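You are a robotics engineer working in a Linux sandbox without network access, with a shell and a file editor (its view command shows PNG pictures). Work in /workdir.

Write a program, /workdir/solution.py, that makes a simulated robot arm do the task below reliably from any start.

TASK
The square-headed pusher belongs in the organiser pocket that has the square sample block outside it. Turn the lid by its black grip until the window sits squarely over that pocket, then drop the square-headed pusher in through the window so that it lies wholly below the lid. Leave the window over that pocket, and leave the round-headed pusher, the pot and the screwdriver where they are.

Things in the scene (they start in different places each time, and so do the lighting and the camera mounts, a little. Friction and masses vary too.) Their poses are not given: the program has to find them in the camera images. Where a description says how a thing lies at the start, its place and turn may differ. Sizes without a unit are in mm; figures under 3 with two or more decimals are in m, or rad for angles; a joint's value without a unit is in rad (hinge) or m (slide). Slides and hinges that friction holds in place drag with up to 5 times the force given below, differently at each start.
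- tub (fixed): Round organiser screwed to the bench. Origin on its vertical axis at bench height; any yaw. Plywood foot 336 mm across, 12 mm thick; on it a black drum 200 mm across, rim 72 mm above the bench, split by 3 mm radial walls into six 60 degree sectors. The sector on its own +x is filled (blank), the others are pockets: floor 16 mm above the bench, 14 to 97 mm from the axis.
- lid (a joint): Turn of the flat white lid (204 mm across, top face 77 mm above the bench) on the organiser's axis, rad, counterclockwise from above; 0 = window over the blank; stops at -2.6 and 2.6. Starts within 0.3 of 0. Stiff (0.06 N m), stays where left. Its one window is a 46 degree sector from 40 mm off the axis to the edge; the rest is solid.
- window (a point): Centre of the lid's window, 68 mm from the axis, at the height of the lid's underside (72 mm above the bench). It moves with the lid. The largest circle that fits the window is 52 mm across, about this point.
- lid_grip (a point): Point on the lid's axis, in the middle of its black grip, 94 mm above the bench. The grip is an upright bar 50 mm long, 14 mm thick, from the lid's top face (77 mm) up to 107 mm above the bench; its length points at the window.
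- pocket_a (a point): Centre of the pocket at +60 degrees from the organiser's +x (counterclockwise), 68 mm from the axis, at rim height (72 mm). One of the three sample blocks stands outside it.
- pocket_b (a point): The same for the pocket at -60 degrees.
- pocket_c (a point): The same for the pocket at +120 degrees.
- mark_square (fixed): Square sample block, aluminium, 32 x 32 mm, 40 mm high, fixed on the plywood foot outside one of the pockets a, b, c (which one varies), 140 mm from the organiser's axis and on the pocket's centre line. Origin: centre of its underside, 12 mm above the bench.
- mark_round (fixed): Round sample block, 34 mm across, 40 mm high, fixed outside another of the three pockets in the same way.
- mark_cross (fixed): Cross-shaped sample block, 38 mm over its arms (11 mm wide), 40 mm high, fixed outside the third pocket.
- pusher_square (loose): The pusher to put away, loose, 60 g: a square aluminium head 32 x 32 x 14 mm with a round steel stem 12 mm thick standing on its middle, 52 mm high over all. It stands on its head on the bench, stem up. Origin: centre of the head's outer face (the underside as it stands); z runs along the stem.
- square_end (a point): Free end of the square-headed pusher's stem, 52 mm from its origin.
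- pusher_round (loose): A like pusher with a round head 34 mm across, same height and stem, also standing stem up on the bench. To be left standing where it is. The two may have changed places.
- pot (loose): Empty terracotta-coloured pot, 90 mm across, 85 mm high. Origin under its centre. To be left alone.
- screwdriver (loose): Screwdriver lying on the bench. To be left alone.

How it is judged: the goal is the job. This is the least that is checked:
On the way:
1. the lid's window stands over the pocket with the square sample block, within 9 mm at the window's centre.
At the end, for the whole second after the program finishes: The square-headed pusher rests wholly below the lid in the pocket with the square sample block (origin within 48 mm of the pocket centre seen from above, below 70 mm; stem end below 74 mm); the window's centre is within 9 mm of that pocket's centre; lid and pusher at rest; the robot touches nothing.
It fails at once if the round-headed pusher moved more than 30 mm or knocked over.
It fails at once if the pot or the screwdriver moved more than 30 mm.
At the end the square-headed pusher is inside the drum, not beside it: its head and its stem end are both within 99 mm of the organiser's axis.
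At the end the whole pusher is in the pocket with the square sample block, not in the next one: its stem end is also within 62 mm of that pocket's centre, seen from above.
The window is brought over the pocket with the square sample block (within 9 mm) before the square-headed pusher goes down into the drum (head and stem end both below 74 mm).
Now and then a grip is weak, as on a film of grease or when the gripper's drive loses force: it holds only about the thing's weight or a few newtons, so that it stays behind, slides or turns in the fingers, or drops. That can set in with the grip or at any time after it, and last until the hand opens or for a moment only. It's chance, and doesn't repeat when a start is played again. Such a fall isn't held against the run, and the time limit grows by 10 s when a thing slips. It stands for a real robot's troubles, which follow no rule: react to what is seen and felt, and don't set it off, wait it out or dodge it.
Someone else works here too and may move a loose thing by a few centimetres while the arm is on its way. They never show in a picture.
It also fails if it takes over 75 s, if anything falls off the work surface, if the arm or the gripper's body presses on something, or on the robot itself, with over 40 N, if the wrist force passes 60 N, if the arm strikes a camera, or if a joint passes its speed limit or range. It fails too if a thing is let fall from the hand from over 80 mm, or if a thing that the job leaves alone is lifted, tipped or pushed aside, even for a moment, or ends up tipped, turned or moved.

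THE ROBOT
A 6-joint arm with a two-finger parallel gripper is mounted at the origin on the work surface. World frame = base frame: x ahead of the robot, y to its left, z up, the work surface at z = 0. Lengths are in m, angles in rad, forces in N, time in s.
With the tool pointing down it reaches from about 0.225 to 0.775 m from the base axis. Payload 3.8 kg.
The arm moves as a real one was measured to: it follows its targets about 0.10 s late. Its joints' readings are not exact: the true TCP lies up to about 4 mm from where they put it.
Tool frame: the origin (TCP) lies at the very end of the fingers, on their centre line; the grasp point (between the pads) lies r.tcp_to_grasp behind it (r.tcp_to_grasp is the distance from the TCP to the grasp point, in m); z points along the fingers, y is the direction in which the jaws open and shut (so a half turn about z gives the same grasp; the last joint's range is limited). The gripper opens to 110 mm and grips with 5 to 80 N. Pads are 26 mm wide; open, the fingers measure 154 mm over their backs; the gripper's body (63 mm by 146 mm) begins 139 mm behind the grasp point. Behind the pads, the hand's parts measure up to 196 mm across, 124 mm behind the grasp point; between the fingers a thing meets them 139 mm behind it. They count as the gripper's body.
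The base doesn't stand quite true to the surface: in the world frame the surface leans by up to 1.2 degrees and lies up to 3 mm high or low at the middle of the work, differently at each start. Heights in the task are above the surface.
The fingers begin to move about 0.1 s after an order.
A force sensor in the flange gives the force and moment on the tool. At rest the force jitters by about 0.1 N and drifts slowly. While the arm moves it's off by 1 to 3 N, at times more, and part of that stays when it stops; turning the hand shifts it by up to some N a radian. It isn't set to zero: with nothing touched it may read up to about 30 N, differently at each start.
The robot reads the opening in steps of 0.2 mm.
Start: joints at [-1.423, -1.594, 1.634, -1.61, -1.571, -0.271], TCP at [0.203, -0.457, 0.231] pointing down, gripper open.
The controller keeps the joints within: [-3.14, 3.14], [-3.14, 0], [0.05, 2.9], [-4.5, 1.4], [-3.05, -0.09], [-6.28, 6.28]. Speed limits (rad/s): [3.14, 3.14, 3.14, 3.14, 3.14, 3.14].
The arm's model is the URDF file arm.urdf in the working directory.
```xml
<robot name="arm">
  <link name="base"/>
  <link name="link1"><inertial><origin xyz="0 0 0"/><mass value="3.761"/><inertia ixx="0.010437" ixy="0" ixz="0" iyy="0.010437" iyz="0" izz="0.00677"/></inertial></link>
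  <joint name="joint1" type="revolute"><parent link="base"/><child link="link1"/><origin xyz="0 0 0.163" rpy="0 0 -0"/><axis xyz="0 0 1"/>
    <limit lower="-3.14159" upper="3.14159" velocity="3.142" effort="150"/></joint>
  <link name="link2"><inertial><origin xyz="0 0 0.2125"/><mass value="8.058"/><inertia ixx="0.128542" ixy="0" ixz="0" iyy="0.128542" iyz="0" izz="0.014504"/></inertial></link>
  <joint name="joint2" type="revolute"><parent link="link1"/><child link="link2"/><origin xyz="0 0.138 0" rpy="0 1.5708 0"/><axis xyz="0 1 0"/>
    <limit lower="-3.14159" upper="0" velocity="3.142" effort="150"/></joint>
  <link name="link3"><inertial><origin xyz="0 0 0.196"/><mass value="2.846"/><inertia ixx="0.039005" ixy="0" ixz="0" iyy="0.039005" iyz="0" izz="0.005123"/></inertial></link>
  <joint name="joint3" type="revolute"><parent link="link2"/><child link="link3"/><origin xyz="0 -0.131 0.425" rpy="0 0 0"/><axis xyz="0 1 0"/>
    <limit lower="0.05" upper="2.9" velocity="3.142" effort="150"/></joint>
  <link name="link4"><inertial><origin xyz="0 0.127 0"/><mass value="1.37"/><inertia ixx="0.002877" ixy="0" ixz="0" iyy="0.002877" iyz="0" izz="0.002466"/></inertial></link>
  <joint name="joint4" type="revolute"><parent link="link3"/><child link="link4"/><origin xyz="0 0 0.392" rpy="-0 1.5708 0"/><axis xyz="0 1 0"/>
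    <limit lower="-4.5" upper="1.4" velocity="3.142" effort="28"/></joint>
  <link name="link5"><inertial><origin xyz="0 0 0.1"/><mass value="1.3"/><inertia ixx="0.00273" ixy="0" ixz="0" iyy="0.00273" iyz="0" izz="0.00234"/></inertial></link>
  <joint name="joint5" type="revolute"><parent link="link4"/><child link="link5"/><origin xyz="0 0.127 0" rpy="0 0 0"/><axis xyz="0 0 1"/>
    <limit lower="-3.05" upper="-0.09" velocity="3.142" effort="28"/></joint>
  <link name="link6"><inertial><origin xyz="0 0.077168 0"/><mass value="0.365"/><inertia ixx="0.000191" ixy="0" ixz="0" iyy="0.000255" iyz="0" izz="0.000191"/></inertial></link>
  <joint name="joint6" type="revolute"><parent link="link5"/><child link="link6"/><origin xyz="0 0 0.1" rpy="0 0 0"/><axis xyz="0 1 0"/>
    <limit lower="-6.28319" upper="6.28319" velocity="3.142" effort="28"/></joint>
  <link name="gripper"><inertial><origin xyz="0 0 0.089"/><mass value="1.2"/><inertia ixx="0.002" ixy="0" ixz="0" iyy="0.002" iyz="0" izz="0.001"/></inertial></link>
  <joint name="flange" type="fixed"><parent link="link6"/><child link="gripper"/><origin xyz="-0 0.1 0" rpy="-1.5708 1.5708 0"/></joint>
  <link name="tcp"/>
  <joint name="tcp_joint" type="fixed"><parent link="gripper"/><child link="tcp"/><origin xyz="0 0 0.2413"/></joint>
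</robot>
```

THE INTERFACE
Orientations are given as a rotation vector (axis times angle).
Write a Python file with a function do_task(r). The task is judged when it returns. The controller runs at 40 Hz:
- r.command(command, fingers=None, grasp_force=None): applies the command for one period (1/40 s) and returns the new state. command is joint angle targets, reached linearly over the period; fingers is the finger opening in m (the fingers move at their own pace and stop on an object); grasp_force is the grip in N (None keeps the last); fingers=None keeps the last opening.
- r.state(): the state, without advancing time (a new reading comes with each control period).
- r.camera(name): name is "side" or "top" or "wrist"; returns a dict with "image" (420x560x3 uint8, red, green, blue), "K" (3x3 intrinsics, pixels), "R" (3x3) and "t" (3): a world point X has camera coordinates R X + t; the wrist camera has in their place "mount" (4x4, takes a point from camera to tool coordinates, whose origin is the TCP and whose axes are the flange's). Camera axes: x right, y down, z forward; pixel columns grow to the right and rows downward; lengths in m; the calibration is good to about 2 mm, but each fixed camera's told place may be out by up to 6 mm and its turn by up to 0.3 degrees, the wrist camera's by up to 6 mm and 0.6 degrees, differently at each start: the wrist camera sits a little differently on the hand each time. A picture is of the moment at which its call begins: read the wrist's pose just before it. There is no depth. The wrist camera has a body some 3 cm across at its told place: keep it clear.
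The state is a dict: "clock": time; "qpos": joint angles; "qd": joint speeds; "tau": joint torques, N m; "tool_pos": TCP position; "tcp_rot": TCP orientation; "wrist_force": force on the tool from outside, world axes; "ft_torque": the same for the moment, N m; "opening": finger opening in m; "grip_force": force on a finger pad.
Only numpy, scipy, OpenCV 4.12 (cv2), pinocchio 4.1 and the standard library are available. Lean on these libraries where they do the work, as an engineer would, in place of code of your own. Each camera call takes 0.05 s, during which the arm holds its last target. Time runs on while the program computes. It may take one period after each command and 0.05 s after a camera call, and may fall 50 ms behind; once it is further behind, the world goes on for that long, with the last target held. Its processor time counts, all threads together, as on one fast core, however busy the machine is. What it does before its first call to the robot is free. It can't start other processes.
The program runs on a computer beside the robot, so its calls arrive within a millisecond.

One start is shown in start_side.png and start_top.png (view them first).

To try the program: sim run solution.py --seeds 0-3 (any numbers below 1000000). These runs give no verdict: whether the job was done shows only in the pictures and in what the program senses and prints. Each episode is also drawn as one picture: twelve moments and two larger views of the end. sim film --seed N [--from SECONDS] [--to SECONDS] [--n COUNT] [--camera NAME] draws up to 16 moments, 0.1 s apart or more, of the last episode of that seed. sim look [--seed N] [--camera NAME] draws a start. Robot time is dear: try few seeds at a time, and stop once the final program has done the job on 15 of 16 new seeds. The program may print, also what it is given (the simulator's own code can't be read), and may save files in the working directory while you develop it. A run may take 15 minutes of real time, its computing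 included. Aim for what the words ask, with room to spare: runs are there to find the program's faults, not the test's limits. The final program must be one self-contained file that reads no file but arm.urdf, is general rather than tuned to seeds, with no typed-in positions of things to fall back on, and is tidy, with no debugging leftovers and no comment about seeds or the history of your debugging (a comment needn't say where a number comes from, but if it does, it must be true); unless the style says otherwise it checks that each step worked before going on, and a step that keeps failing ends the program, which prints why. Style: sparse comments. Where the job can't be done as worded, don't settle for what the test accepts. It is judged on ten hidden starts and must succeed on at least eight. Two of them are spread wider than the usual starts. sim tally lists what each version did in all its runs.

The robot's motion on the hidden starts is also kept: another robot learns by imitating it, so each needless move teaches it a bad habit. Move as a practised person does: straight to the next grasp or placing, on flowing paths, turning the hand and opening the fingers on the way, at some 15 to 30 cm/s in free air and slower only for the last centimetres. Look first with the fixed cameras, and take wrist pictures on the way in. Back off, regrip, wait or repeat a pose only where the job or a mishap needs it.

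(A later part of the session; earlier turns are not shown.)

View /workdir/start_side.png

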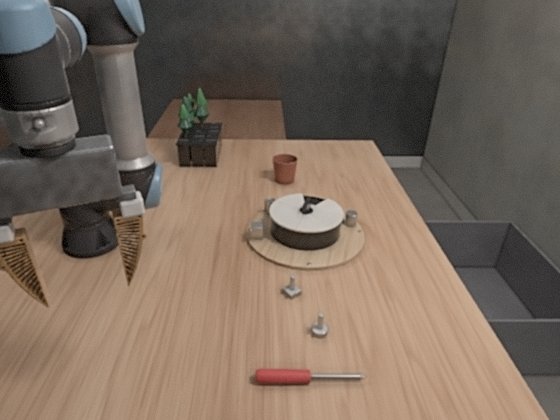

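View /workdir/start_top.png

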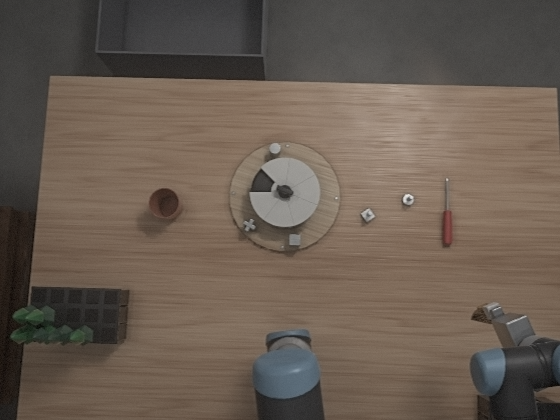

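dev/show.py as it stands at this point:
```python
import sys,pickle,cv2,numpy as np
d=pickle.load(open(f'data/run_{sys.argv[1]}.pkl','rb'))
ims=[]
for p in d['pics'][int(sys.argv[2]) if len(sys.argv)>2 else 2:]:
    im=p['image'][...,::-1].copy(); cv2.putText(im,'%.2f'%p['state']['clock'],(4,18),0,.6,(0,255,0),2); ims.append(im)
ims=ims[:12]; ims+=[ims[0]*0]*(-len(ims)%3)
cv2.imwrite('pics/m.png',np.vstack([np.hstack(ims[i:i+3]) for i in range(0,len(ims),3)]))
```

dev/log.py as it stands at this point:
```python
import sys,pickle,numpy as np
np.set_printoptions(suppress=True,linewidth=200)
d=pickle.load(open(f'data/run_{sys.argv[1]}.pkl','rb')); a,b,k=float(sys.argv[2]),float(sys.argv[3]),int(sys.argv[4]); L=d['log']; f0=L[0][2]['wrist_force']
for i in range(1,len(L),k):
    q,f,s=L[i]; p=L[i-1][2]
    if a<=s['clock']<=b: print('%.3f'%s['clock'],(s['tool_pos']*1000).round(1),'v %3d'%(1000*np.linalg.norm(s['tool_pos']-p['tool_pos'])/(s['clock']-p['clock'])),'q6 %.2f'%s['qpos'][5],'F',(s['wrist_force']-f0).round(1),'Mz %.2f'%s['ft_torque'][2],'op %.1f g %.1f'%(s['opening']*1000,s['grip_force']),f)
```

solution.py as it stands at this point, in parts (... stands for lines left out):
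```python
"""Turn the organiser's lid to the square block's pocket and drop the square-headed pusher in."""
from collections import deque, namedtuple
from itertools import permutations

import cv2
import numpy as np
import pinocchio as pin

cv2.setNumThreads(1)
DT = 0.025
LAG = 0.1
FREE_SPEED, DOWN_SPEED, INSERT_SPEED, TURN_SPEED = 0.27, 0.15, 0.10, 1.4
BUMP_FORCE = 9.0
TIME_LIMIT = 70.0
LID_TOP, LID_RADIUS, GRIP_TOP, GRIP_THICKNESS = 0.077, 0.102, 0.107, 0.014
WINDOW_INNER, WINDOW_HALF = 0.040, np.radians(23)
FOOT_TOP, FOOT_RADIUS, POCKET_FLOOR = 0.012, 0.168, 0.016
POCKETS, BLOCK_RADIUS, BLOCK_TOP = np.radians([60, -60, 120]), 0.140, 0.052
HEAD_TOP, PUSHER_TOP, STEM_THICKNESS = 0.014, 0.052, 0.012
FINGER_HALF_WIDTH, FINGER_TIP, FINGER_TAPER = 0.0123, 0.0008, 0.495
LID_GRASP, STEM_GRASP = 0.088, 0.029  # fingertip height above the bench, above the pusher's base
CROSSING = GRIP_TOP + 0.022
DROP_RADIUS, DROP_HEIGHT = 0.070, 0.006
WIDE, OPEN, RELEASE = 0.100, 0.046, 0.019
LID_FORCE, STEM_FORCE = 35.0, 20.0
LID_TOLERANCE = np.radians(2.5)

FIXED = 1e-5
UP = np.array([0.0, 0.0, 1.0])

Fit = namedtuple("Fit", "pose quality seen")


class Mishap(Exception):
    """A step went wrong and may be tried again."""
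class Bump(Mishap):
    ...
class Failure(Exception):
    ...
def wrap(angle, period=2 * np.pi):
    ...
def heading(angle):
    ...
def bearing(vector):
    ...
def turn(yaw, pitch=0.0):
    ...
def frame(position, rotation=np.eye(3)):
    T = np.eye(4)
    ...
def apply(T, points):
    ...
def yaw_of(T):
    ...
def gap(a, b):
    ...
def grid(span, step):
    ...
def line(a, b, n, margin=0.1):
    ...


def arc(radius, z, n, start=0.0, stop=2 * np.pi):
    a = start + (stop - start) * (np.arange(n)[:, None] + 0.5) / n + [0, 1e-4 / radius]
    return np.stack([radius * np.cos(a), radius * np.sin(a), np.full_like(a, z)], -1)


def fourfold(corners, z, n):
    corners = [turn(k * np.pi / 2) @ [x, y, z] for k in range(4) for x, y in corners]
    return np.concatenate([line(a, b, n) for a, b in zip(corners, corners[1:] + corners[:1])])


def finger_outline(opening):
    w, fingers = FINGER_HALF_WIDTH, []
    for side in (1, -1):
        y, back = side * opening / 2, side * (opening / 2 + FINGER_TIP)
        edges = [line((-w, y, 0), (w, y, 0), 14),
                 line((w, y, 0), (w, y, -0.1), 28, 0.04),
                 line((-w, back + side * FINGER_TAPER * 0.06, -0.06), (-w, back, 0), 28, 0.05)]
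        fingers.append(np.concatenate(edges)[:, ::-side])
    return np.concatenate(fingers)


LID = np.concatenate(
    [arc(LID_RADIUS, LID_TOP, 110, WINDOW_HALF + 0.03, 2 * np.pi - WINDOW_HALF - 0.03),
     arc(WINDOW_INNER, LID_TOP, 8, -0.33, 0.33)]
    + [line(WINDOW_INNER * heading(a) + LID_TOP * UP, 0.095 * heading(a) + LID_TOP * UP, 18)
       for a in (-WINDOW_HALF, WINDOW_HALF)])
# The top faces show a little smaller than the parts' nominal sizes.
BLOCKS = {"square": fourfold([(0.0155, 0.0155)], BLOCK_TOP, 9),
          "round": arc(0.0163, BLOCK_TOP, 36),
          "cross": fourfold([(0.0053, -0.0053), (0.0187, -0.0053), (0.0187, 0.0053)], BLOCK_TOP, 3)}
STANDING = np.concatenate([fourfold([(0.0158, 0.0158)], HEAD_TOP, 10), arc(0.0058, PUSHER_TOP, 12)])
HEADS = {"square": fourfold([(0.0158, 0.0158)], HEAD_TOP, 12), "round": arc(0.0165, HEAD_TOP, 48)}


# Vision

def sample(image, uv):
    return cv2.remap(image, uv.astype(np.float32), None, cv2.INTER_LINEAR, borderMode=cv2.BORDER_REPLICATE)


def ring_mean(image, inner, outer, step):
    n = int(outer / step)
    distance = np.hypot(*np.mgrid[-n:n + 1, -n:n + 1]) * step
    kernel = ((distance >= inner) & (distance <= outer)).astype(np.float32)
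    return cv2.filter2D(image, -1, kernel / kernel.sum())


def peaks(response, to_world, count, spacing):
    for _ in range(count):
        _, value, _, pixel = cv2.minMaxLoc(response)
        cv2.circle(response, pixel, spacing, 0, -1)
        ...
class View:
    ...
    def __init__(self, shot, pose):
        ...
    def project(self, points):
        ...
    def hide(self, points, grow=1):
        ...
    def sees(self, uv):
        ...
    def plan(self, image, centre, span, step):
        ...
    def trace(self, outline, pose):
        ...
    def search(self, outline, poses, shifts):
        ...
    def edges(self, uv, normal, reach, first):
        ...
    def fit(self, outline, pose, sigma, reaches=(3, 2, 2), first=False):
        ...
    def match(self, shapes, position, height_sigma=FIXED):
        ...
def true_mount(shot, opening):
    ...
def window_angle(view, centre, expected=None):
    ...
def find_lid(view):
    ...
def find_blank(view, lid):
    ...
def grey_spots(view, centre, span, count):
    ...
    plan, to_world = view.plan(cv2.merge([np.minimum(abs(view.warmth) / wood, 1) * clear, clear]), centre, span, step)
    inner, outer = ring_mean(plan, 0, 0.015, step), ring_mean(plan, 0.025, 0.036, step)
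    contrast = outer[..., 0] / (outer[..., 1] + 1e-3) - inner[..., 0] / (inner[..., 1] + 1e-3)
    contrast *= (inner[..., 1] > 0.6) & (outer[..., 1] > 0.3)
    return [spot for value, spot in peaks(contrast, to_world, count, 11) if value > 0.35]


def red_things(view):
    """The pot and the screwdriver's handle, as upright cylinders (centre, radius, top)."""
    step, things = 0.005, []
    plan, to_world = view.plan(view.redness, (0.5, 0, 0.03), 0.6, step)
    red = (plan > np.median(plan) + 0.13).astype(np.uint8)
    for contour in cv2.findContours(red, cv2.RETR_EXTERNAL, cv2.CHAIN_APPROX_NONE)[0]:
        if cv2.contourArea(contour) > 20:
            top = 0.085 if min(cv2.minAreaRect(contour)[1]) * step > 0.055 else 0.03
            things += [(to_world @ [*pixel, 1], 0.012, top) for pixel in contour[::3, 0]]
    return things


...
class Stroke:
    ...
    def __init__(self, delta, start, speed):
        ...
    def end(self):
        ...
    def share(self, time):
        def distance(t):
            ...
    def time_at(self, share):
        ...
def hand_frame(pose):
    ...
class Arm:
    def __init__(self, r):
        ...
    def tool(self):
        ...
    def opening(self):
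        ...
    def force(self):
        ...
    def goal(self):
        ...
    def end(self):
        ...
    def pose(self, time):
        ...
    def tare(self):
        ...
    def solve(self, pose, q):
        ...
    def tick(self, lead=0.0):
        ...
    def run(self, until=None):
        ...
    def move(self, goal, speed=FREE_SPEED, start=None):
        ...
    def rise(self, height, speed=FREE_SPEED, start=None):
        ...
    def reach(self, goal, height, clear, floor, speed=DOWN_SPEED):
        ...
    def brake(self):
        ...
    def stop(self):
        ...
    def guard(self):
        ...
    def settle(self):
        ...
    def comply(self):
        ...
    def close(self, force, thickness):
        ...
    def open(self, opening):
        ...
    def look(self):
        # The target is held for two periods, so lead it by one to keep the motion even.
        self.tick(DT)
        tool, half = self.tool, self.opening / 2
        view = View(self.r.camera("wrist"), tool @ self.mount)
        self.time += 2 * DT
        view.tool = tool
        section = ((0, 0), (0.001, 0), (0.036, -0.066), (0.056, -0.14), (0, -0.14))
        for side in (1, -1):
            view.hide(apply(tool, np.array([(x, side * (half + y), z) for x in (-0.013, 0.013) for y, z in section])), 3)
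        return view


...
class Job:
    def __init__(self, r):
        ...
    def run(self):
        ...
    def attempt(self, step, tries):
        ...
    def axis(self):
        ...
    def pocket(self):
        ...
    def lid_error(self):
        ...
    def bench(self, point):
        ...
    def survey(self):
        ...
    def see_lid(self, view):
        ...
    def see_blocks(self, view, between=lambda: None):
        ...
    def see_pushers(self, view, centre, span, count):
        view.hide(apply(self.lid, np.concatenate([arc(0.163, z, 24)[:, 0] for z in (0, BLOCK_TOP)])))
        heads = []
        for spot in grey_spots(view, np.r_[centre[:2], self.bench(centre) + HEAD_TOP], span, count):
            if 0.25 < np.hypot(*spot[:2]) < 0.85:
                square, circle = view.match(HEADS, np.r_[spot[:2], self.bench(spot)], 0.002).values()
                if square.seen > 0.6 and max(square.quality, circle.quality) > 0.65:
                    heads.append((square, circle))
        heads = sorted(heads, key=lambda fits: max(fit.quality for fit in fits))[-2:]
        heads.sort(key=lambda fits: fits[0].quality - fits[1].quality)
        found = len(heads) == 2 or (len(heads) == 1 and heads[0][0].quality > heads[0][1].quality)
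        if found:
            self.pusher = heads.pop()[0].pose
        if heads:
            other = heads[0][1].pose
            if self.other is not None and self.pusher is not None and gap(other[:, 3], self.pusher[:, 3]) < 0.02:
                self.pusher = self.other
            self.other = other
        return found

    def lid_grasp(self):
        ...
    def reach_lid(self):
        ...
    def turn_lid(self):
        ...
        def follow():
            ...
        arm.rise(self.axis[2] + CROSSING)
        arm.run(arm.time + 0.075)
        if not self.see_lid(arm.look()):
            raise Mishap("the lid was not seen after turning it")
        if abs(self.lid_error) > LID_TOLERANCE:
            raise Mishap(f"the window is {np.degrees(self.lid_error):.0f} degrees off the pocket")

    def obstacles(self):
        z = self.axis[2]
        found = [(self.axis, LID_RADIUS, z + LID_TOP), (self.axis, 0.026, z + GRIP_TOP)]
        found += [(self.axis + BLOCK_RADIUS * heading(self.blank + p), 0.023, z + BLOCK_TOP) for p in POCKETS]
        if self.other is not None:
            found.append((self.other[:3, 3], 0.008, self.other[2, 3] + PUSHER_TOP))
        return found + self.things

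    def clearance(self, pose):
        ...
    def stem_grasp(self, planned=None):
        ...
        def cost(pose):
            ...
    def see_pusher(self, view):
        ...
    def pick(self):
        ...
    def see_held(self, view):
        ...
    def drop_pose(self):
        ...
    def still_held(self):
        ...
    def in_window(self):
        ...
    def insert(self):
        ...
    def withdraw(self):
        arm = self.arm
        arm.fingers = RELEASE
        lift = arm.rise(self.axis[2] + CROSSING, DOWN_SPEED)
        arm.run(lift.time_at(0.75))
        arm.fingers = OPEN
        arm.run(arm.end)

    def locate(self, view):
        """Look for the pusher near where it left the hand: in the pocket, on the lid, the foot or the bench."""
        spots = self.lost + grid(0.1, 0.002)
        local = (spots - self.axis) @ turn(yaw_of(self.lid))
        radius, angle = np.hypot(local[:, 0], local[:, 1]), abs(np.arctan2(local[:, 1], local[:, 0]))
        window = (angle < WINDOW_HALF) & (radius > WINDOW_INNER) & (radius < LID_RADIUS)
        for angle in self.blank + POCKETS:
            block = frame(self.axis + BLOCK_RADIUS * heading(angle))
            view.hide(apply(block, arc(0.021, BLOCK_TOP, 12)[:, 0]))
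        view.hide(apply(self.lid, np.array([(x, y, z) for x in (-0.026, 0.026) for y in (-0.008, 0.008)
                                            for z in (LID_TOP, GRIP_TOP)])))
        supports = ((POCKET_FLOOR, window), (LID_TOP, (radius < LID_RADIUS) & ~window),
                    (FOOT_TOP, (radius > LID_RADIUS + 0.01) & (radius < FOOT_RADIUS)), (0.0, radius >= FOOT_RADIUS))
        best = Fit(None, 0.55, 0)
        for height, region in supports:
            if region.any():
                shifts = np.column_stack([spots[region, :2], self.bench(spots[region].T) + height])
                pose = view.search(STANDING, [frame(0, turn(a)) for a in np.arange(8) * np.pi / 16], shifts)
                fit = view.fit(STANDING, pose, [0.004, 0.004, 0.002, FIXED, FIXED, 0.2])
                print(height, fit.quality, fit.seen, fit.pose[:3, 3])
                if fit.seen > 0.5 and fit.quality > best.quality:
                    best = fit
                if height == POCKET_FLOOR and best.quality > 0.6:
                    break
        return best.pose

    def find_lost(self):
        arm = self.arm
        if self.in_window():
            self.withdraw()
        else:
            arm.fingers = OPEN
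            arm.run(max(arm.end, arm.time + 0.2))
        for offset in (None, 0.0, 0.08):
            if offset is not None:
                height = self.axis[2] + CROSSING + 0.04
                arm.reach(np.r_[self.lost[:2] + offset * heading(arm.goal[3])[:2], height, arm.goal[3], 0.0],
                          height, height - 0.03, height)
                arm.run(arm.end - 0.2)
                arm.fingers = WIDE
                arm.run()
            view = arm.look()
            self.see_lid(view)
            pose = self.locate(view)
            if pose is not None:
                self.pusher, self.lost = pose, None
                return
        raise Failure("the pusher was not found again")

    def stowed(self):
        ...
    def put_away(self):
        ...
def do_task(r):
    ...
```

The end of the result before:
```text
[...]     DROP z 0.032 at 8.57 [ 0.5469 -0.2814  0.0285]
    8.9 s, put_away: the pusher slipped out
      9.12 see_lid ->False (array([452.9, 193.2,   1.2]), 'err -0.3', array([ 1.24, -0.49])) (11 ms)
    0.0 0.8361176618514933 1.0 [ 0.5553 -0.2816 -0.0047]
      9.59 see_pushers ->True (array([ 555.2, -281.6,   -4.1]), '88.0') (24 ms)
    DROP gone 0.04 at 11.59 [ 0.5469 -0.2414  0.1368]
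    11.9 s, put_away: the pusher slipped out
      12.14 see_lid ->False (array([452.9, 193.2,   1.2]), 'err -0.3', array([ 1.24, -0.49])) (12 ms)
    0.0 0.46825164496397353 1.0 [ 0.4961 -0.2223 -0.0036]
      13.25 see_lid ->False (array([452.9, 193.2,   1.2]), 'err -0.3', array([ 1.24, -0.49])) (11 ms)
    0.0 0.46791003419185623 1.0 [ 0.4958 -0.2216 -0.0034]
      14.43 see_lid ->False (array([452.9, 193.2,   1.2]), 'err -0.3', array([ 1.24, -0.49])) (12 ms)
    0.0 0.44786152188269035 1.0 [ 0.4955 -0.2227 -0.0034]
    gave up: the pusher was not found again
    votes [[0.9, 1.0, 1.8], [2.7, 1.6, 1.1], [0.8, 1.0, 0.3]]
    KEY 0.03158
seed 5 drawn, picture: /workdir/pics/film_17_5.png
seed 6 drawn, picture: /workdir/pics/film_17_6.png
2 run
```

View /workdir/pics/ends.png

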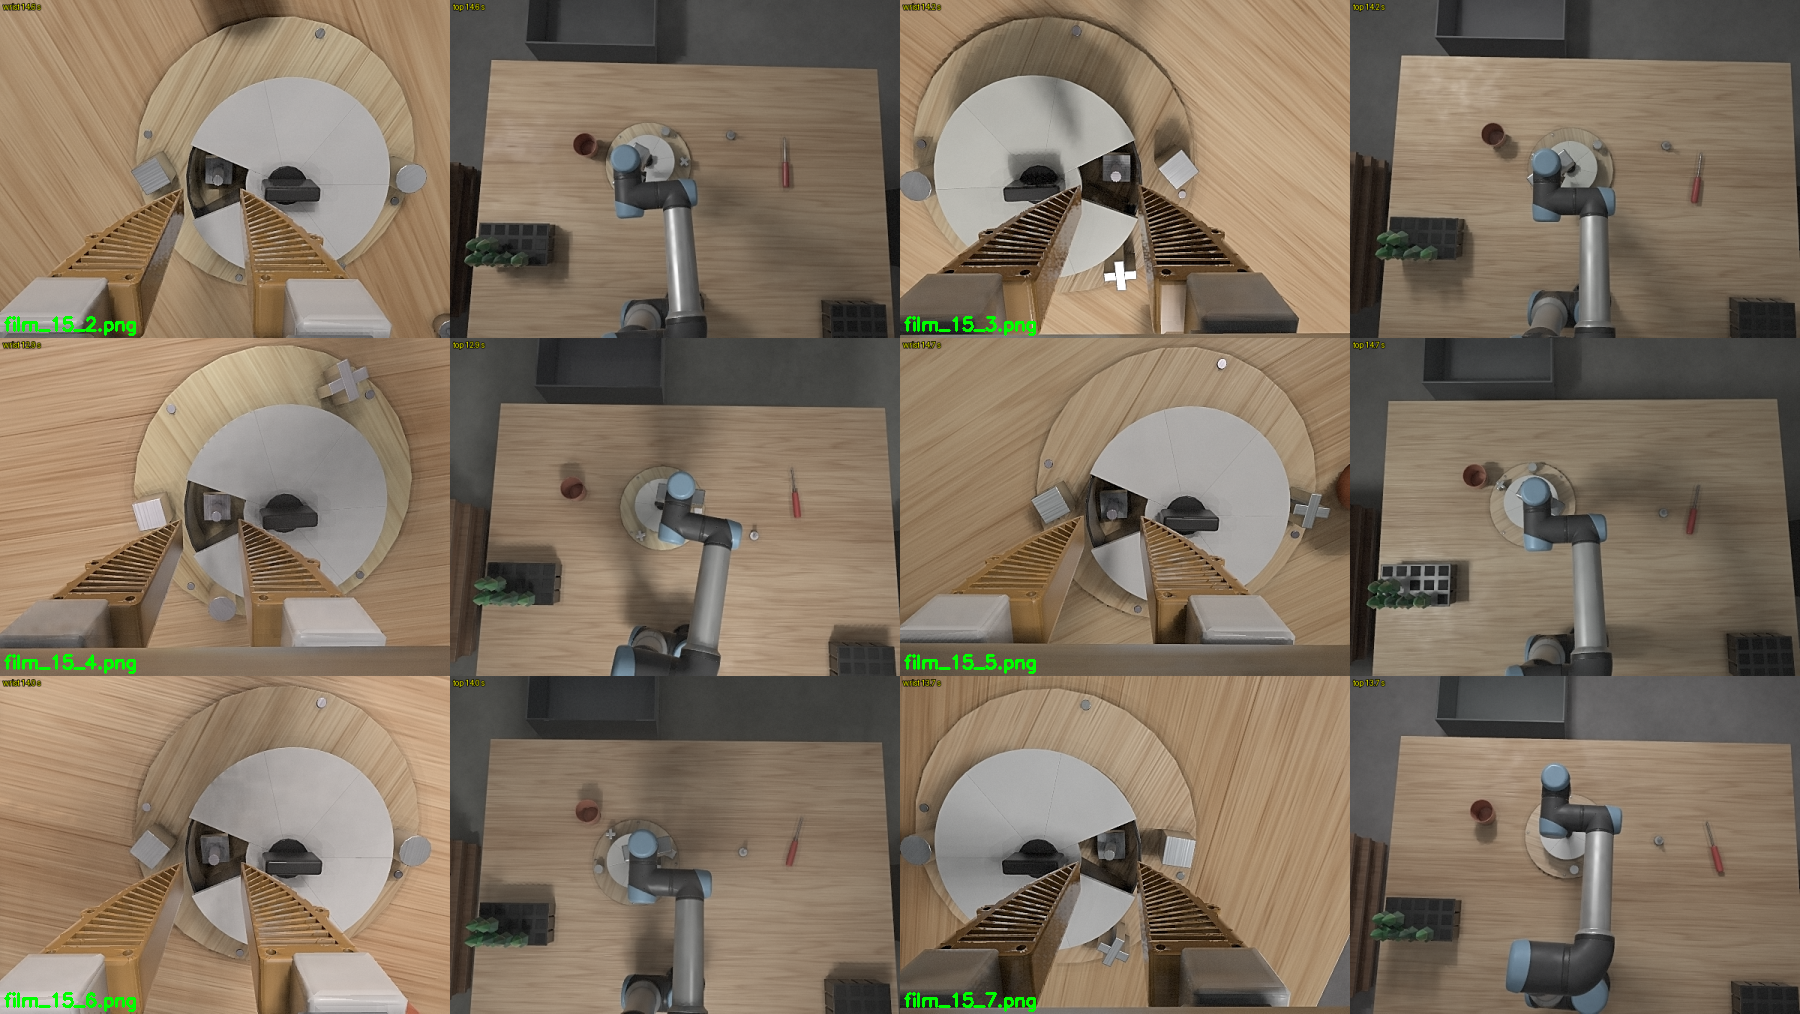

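```bash
cd /workdir; python3 dev/show.py 0.05229 7; cp pics/m.png pics/m2.png; python3 dev/show.py 0.03158 7; python3 -c "
import cv2,numpy as np
cv2.imwrite('pics/m.png',np.vstack([cv2.imread('pics/m2.png'),cv2.imread('pics/m.png')]))"; cp data/run_0.05229.pkl data/lie5.pkl; cp data/run_0.03158.pkl data/lie6.pkl; python3 dev/log.py 0.05229 12 12.7 1
```

View /workdir/pics/m.png

```text
12.017 [ 557.6 -315.8  133.4] v 197 q6 2.10 F [ 3.6 -4.1  0.8] Mz 0.21 op 9.3 g 20.0 0.0
12.042 [ 556.8 -310.6  134.3] v 213 q6 2.11 F [ 3.6 -2.8 -0.7] Mz 0.20 op 9.3 g 20.0 0.0
12.067 [ 555.9 -305.   134.8] v 230 q6 2.13 F [ 3.5 -2.7 -0.5] Mz 0.19 op 9.3 g 20.0 0.0
12.092 [ 554.9 -298.9  135.1] v 244 q6 2.15 F [ 4.5 -2.4  0.4] Mz 0.19 op 9.3 g 20.0 0.0
12.117 [ 553.9 -292.7  135.3] v 254 q6 2.16 F [ 5.5 -3.   0.1] Mz 0.19 op 9.3 g 20.0 0.016
12.142 [ 552.8 -286.2  135.3] v 261 q6 2.18 F [ 3.1 -1.8  0.6] Mz 0.19 op 9.3 g 20.0 0.016
12.167 [ 551.8 -279.7  135.4] v 265 q6 2.20 F [ 3.8 -2.5 -0. ] Mz 0.17 op 9.3 g 20.0 0.016
12.192 [ 550.7 -273.   135.4] v 267 q6 2.22 F [ 4.4 -3.   0.8] Mz 0.14 op 9.3 g 20.0 0.016
12.217 [ 549.6 -266.4  135.5] v 269 q6 2.24 F [ 5.  -2.5  0.8] Mz 0.14 op 11.6 g 0.5 0.016
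12.242 [ 548.6 -259.7  135.5] v 269 q6 2.26 F [ 3.8 -2.9  1.2] Mz 0.20 op 13.4 g 0.0 0.016
12.267 [ 547.5 -253.1  135.5] v 269 q6 2.28 F [ 4.4 -1.5  0.6] Mz 0.17 op 14.4 g 0.0 0.0
12.292 [ 546.5 -246.4  135.5] v 269 q6 2.30 F [ 3.2 -1.6  0.5] Mz 0.17 op 15.2 g 0.0 0.0
12.317 [ 545.4 -239.8  135.5] v 269 q6 2.32 F [ 2.4 -1.8  0.1] Mz 0.18 op 15.6 g 0.0 0.0
12.342 [ 544.3 -233.1  135.6] v 270 q6 2.34 F [ 2.7 -2.   0.9] Mz 0.16 op 15.8 g 0.0 0.0
12.367 [ 543.2 -226.4  135.6] v 270 q6 2.36 F [ 4.6 -3.3  0.1] Mz 0.15 op 12.8 g 0.0 0.0
12.392 [ 542.2 -219.8  135.6] v 269 q6 2.38 F [ 4.2 -3.7  0.4] Mz 0.16 op 7.9 g 0.0 0.0
12.417 [ 541.1 -213.1  135.6] v 269 q6 2.40 F [ 4.3 -2.9  1.3] Mz 0.14 op 4.5 g 0.0 0.0
12.442 [ 540.  -206.4  135.6] v 270 q6 2.42 F [ 3.4 -2.7 -0.1] Mz 0.14 op 2.8 g 0.0 0.046
12.467 [ 538.9 -199.8  135.6] v 268 q6 2.44 F [ 4.3 -1.2 -0.2] Mz 0.12 op 1.6 g 0.0 0.046
12.492 [ 537.9 -193.3  135.6] v 261 q6 2.46 F [ 3.1 -1.5  0.4] Mz 0.12 op 1.0 g 0.0 0.046
12.517 [ 536.9 -187.4  135.6] v 240 q6 2.48 F [ 2.9 -1.2 -0.1] Mz 0.13 op 0.6 g 0.0 0.046
12.542 [ 536.1 -182.4  135.6] v 201 q6 2.50 F [ 3.3 -0.3 -0.8] Mz 0.13 op 3.5 g 0.0 0.046
12.567 [ 535.5 -178.7  135.6] v 150 q6 2.51 F [ 3.2  0.1 -0.4] Mz 0.12 op 9.7 g 0.0 0.046
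12.592 [ 535.1 -176.3  135.7] v 100 q6 2.52 F [ 3.2 -0.7  0.6] Mz 0.11 op 17.5 g 0.0 0.046
12.617 [ 534.9 -174.7  135.7] v  61 q6 2.52 F [ 3.7 -1.6  0.3] Mz 0.12 op 26.6 g 0.0 0.046
12.642 [ 534.8 -173.9  135.8] v  34 q6 2.52 F [ 3.7 -2.6  0.1] Mz 0.11 op 34.5 g 0.0 0.046
```

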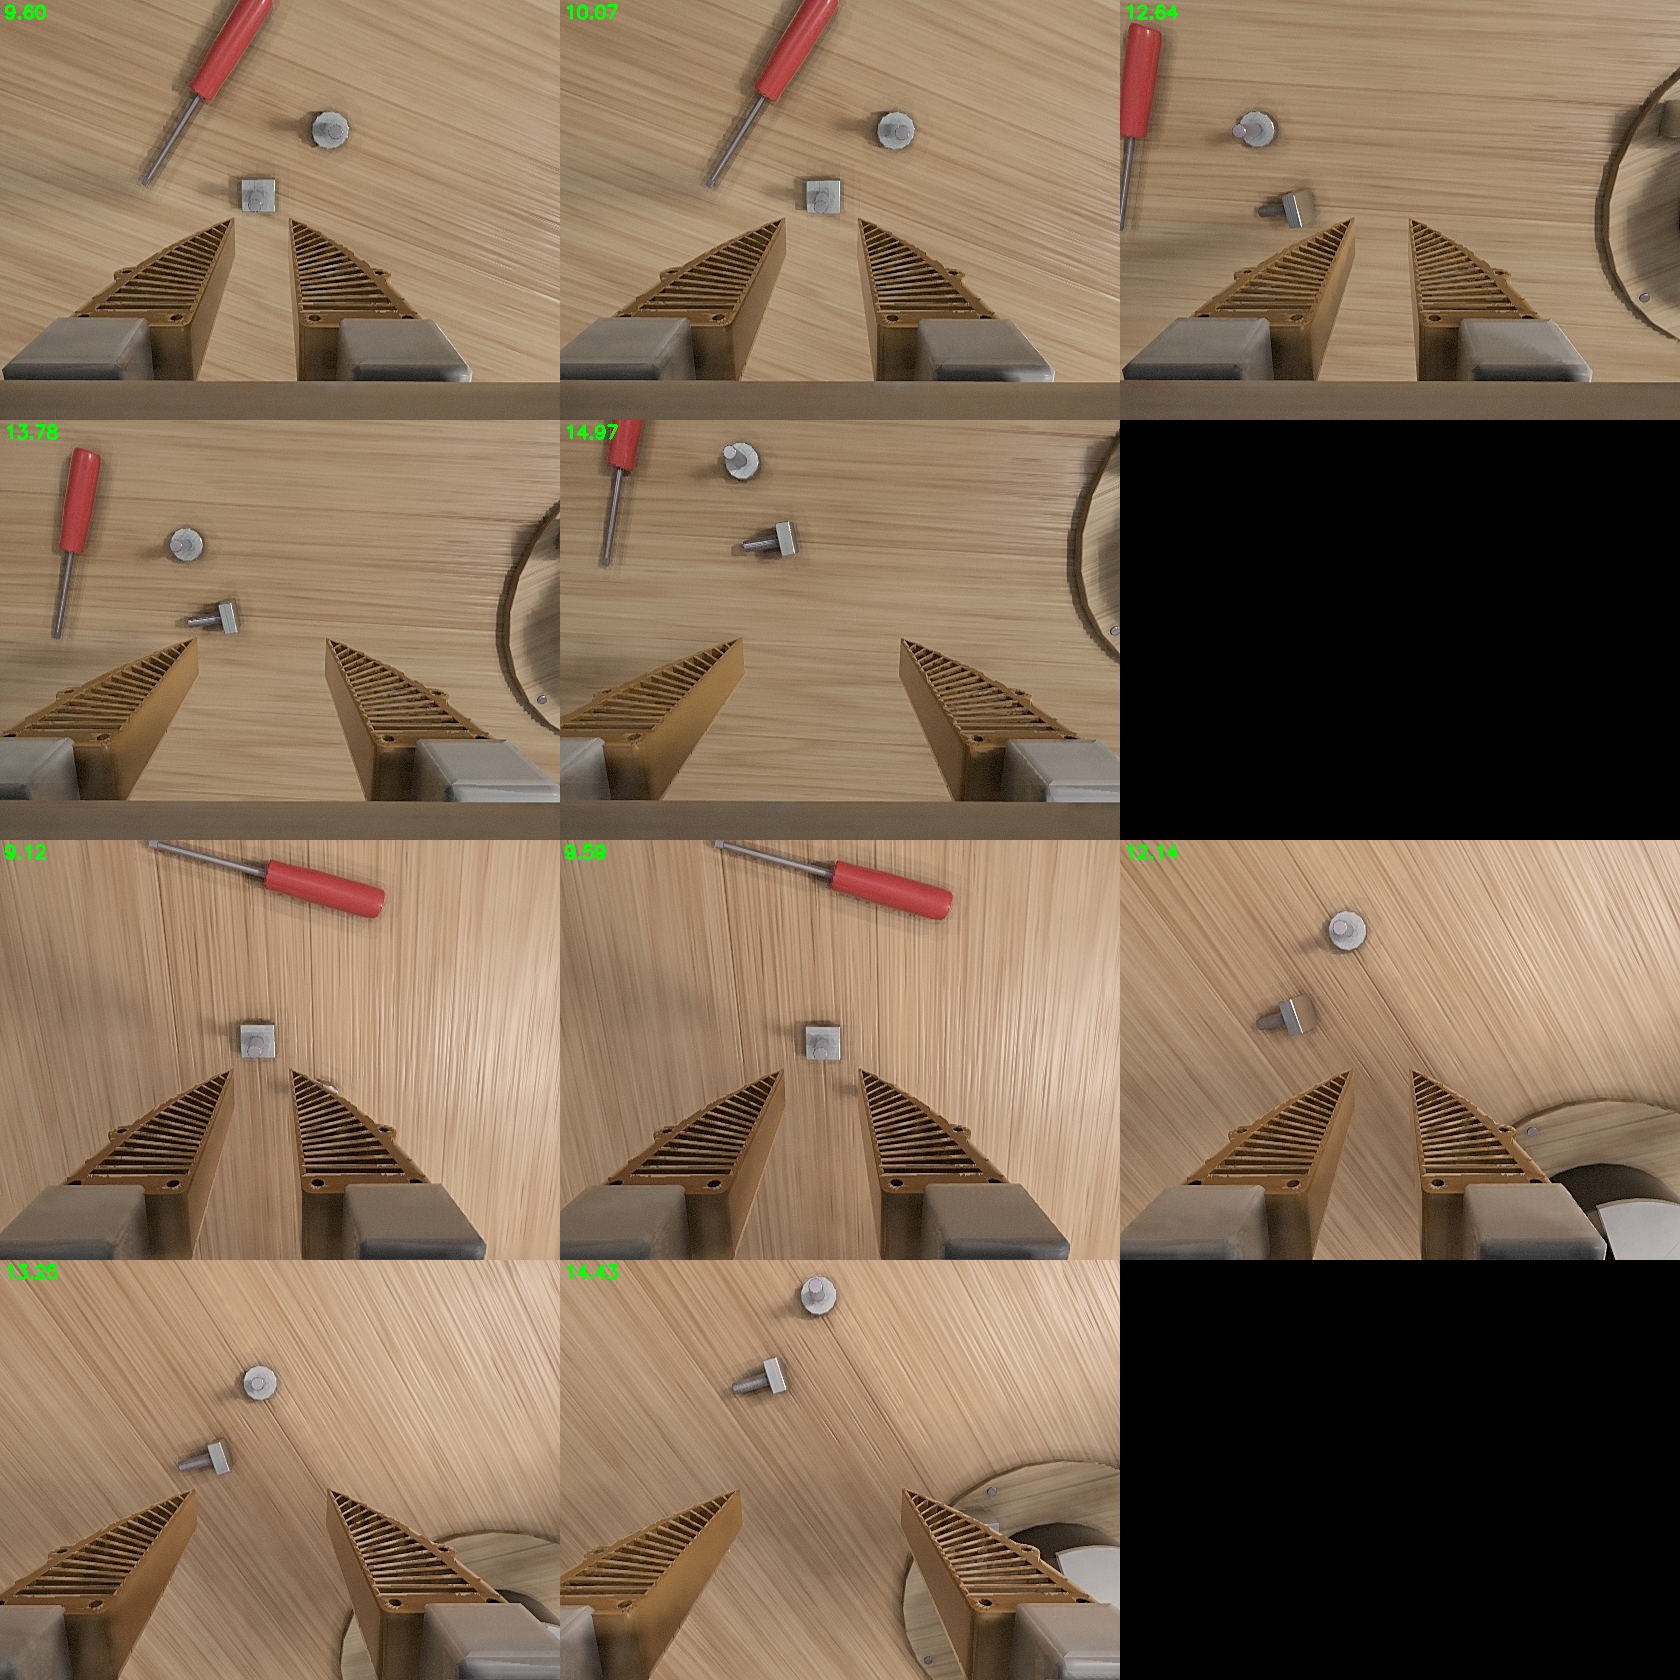

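```bash
cd /workdir; python3 - <<'E'
s=open('solution.py').read()
def rep(a,b):
    global s
    assert s.count(a)==1,a
    s=s.replace(a,b)
def between(a,b,new):
    global s
    i=s.index(a); j=s.index(b,i); s=s[:i]+new+s[j:]
rep("STANDING = np.concatenate([fourfold([(0.0158, 0.0158)], HEAD_TOP, 10), arc(0.0058, PUSHER_TOP, 12)])\n","")
rep('''

# Vision
''','''STANDING = np.concatenate([fourfold([(0.0158, 0.0158)], HEAD_TOP, 10), arc(0.0058, PUSHER_TOP, 12)])
# A lying pusher has its own -x side up.
LYING = np.concatenate([line((-0.016, -0.016, z), (-0.016, 0.016, z), 10) for z in (0.0003, 0.0137)]
                       + [line((-0.016, y, 0), (-0.016, y, HEAD_TOP), 5) for y in (-0.0158, 0.0158)]
                       + [line((0, y, 0.02), (0, y, PUSHER_TOP), 9) for y in (-0.006, 0.006)])

# The ways the pusher can rest: outline, pitch, centre of the face on top and its height, yaws to try.
Rest = namedtuple("Rest", "outline pitch face height yaws")
RESTS = [Rest(STANDING, 0.0, HEAD_TOP * UP, HEAD_TOP, np.arange(8) * np.pi / 16),
         Rest(LYING, np.radians(104.7), np.array([-0.016, 0, 0.007]), 0.0327, np.arange(32) * np.pi / 16),
         Rest(LYING, np.pi / 2, np.array([-0.016, 0, 0.007]), 0.032, np.arange(32) * np.pi / 16)]


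# Vision
''')
rep('''def fourfold(''','''def box(x, y, z):
    return np.array(list(product(x, y, z)))


def cylinder(centre, radius, bottom, top):
    return centre + np.concatenate([arc(radius, z, 24)[:, 0] for z in (bottom, top)])


def fourfold(''')
rep("import permutations","import permutations, product")
rep("view.hide(apply(self.lid, np.concatenate([arc(0.163, z, 24)[:, 0] for z in (0, BLOCK_TOP)])))","view.hide(cylinder(self.axis, 0.163, 0, BLOCK_TOP))")
rep('''for y, z in section])), 3)
''','''for y, z in section])), 3)
        view.hide(apply(tool, box((-0.032, 0.032), (-0.073, 0.073), (-0.158,))))
''')
rep('''def red_things(''','''def resting_pusher(view, spots, rests):
    """The best fit of a pusher resting on a surface, the face on top being over one of the spots."""
    warmth, fits = cv2.blur(abs(view.warmth), (9, 9)), []
    for rest in rests:
        faces = spots + rest.height * UP
        uv = view.project(faces)[None]
        faces = faces[(sample(warmth, uv)[0] < 0.25) & view.sees(uv)[0]]
        if len(faces):
            turns = [turn(yaw, rest.pitch) for yaw in rest.yaws]
            pose = view.search(rest.outline, [frame(-R @ rest.face, R) for R in turns], faces)
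            fits.append(view.fit(rest.outline, pose, SEATED))
    return max([fit for fit in fits if fit.seen > 0.6], key=lambda fit: fit.quality, default=Fit(None, 0, 0))


def red_things(''')
rep("UP = np.array","SEATED = [0.004, 0.004, 0.002, FIXED, FIXED, 0.2]\nUP = np.array")
between("    def locate(","    def find_lost",'''    def locate(self, view):
        """Look for the pusher near where it left the hand: in the pocket, on the lid, the foot or the bench."""
        spots = self.lost + grid(0.13, 0.002)
        spots[:, 2] = self.bench(spots.T)
        local = (spots - self.axis) @ turn(yaw_of(self.lid))
        radius, angle = np.hypot(local[:, 0], local[:, 1]), abs(bearing(local.T))
        window = (angle < WINDOW_HALF) & (radius > WINDOW_INNER) & (radius < LID_RADIUS - 0.01)

        def best_on(height, region):
            return resting_pusher(view, spots[region] + height * UP, RESTS) if region.any() else Fit(None, 0, 0)

        view.hide(apply(self.lid, box((-0.026, 0.026), (-0.008, 0.008), (LID_TOP, GRIP_TOP))), 2)
        view.hide(cylinder(self.axis, 0.019, LID_TOP, LID_TOP), 2)
        fits = [best_on(POCKET_FLOOR, window)]
        if fits[0].quality < 0.62:
            for block in self.blocks():
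                view.hide(cylinder(block, 0.021, BLOCK_TOP, BLOCK_TOP))
            if self.other is not None:
                view.hide(cylinder(self.other[:3, 3], 0.017, HEAD_TOP, HEAD_TOP))
            fits.append(best_on(LID_TOP, (radius < LID_RADIUS) & ~window))
            view.hide(cylinder(self.axis, LID_RADIUS, FOOT_TOP, LID_TOP))
            fits.append(best_on(FOOT_TOP, (radius > LID_RADIUS) & (radius < FOOT_RADIUS)))
            fits.append(best_on(0.0, radius >= FOOT_RADIUS))
        print([(round(f.quality, 2), round(f.seen, 2), f.pose is not None and (f.pose[:3, 3].round(4), round(f.pose[2, 2], 2))) for f in fits])
        best = max(fits, key=lambda fit: fit.quality)
        return best.pose if best.quality > 0.55 else None

''')
rep('''    def obstacles(self):''','''    def blocks(self):
        return [self.axis + BLOCK_RADIUS * heading(angle) for angle in self.blank + POCKETS]

    def obstacles(self):''')
rep("[(self.axis + BLOCK_RADIUS * heading(self.blank + p), 0.023, z + BLOCK_TOP) for p in POCKETS]","[(block, 0.023, z + BLOCK_TOP) for block in self.blocks()]")
open('solution.py','w').write(s)
E
cat > dev/t6.py <<'E'
import sys,pickle,time; sys.path.insert(0,'.')
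from solution import *
import solution as S
np.set_printoptions(suppress=True,linewidth=220,legacy='1.25')
def view_of(d,p):
    class R:
        def state(s): return p['state']
        def command(s,*a): return p['state']
        def camera(s,n): return p
    j=Job(R()); j.arm.mount=d['mount']; j.lid=d['lid']; j.blank=d['blank']; j.other=d['other']; j.votes=d['votes']; j.lid_seen_close=True
    return j,j.arm.look()
if __name__=='__main__':
  tiles=[]
  for a in sys.argv[1:]:
    f,idx=a.split(':'); d=pickle.load(open(f'data/{f}.pkl','rb'))
    for i in eval(idx+','):
        p=d['pics'][i]; j,v=view_of(d,p); j.lost=np.array(p['state']['tool_pos']); t=time.time(); T=j.locate(v); print(f,i,'%.2f s'%(time.time()-t))
        im=cv2.resize(p['image'][...,::-1],None,fx=3,fy=3,interpolation=cv2.INTER_CUBIC); c=np.array([780,630])
        if T is not None:
            uv=v.trace(LYING if T[2,2]<.7 else STANDING,T)[0]*3+1; c=uv.mean(0)
            for u in uv: cv2.circle(im,tuple(u.round().astype(int).tolist()),1,(0,255,0),-1)
        tiles.append(cv2.getRectSubPix(im,(300,300),tuple(map(float,c))))
  tiles+=[tiles[0]*0]*(-len(tiles)%6)
  cv2.imwrite('pics/m.png',np.vstack([np.hstack(tiles[i:i+6]) for i in range(0,len(tiles),6)]))
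E
python3 dev/t6.py lie5:7,9,10,11 lie6:7,9,10,11 run_0.05081:-1,4 run_0.05517:-1,4
```

View /workdir/pics/m.png

```text
[(0, 0, False), (0, 0, False), (0, 0, False), (0.76, 1.0, (array([ 0.5613, -0.3394, -0.0118]), 1.0))]
lie5 7 0.24 s
[(0, 0, False), (0, 0, False), (0, 0, False), (0.74, 1.0, (array([ 0.5524, -0.256 ,  0.0056]), -0.0))]
lie5 9 0.12 s
[(0, 0, False), (0, 0, False), (0, 0, False), (0.87, 1.0, (array([ 0.55  , -0.2466,  0.006 ]), 0.0))]
lie5 10 0.19 s
[(0, 0, False), (0, 0, False), (0, 0, False), (0.86, 1.0, (array([ 0.5501, -0.2469,  0.0057]), 0.0))]
lie5 11 0.19 s
[(0, 0, False), (0, 0, False), (0, 0, False), (0.84, 1.0, (array([ 0.5553, -0.2815, -0.0048]), 1.0))]
lie6 7 0.13 s
[(0, 0, False), (0, 0, False), (0, 0, False), (0.77, 1.0, (array([ 0.573 , -0.1827,  0.0105]), -0.0))]
lie6 9 0.14 s
[(0, 0, False), (0, 0, False), (0, 0, False), (0.83, 1.0, (array([ 0.5635, -0.18  ,  0.0116]), 0.0))]
lie6 10 0.17 s
[(0, 0, False), (0, 0, False), (0.39, 0.9, (array([0.4418, 0.0281, 0.0278]), 0.0)), (0.88, 1.0, (array([ 0.5634, -0.1806,  0.0113]), 0.0))]
lie6 11 0.18 s
[(0.7, 1.0, (array([0.6152, 0.1123, 0.0157]), 1.0))]
run_0.05081 -1 0.26 s
[(0.29, 1.0, (array([0.5831, 0.0904, 0.0316]), 0.0)), (0.36, 1.0, (array([0.6105, 0.1504, 0.0931]), 0.0)), (0.36, 0.6, (array([0.6608, 0.018 , 0.0289]), -0.25)), (0, 0, False)]
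run_0.05081 4 2.47 s
[(0.67, 1.0, (array([0.516 , 0.0456, 0.0151]), 1.0))]
run_0.05517 -1 0.29 s
[(0.42, 1.0, (array([0.5439, 0.0666, 0.0346]), -0.25)), (0.37, 1.0, (array([0.5524, 0.0392, 0.092 ]), 0.0)), (0.35, 1.0, (array([0.4163, 0.0136, 0.0286]), -0.0)), (0, 0, False)]
run_0.05517 4 1.86 s
```

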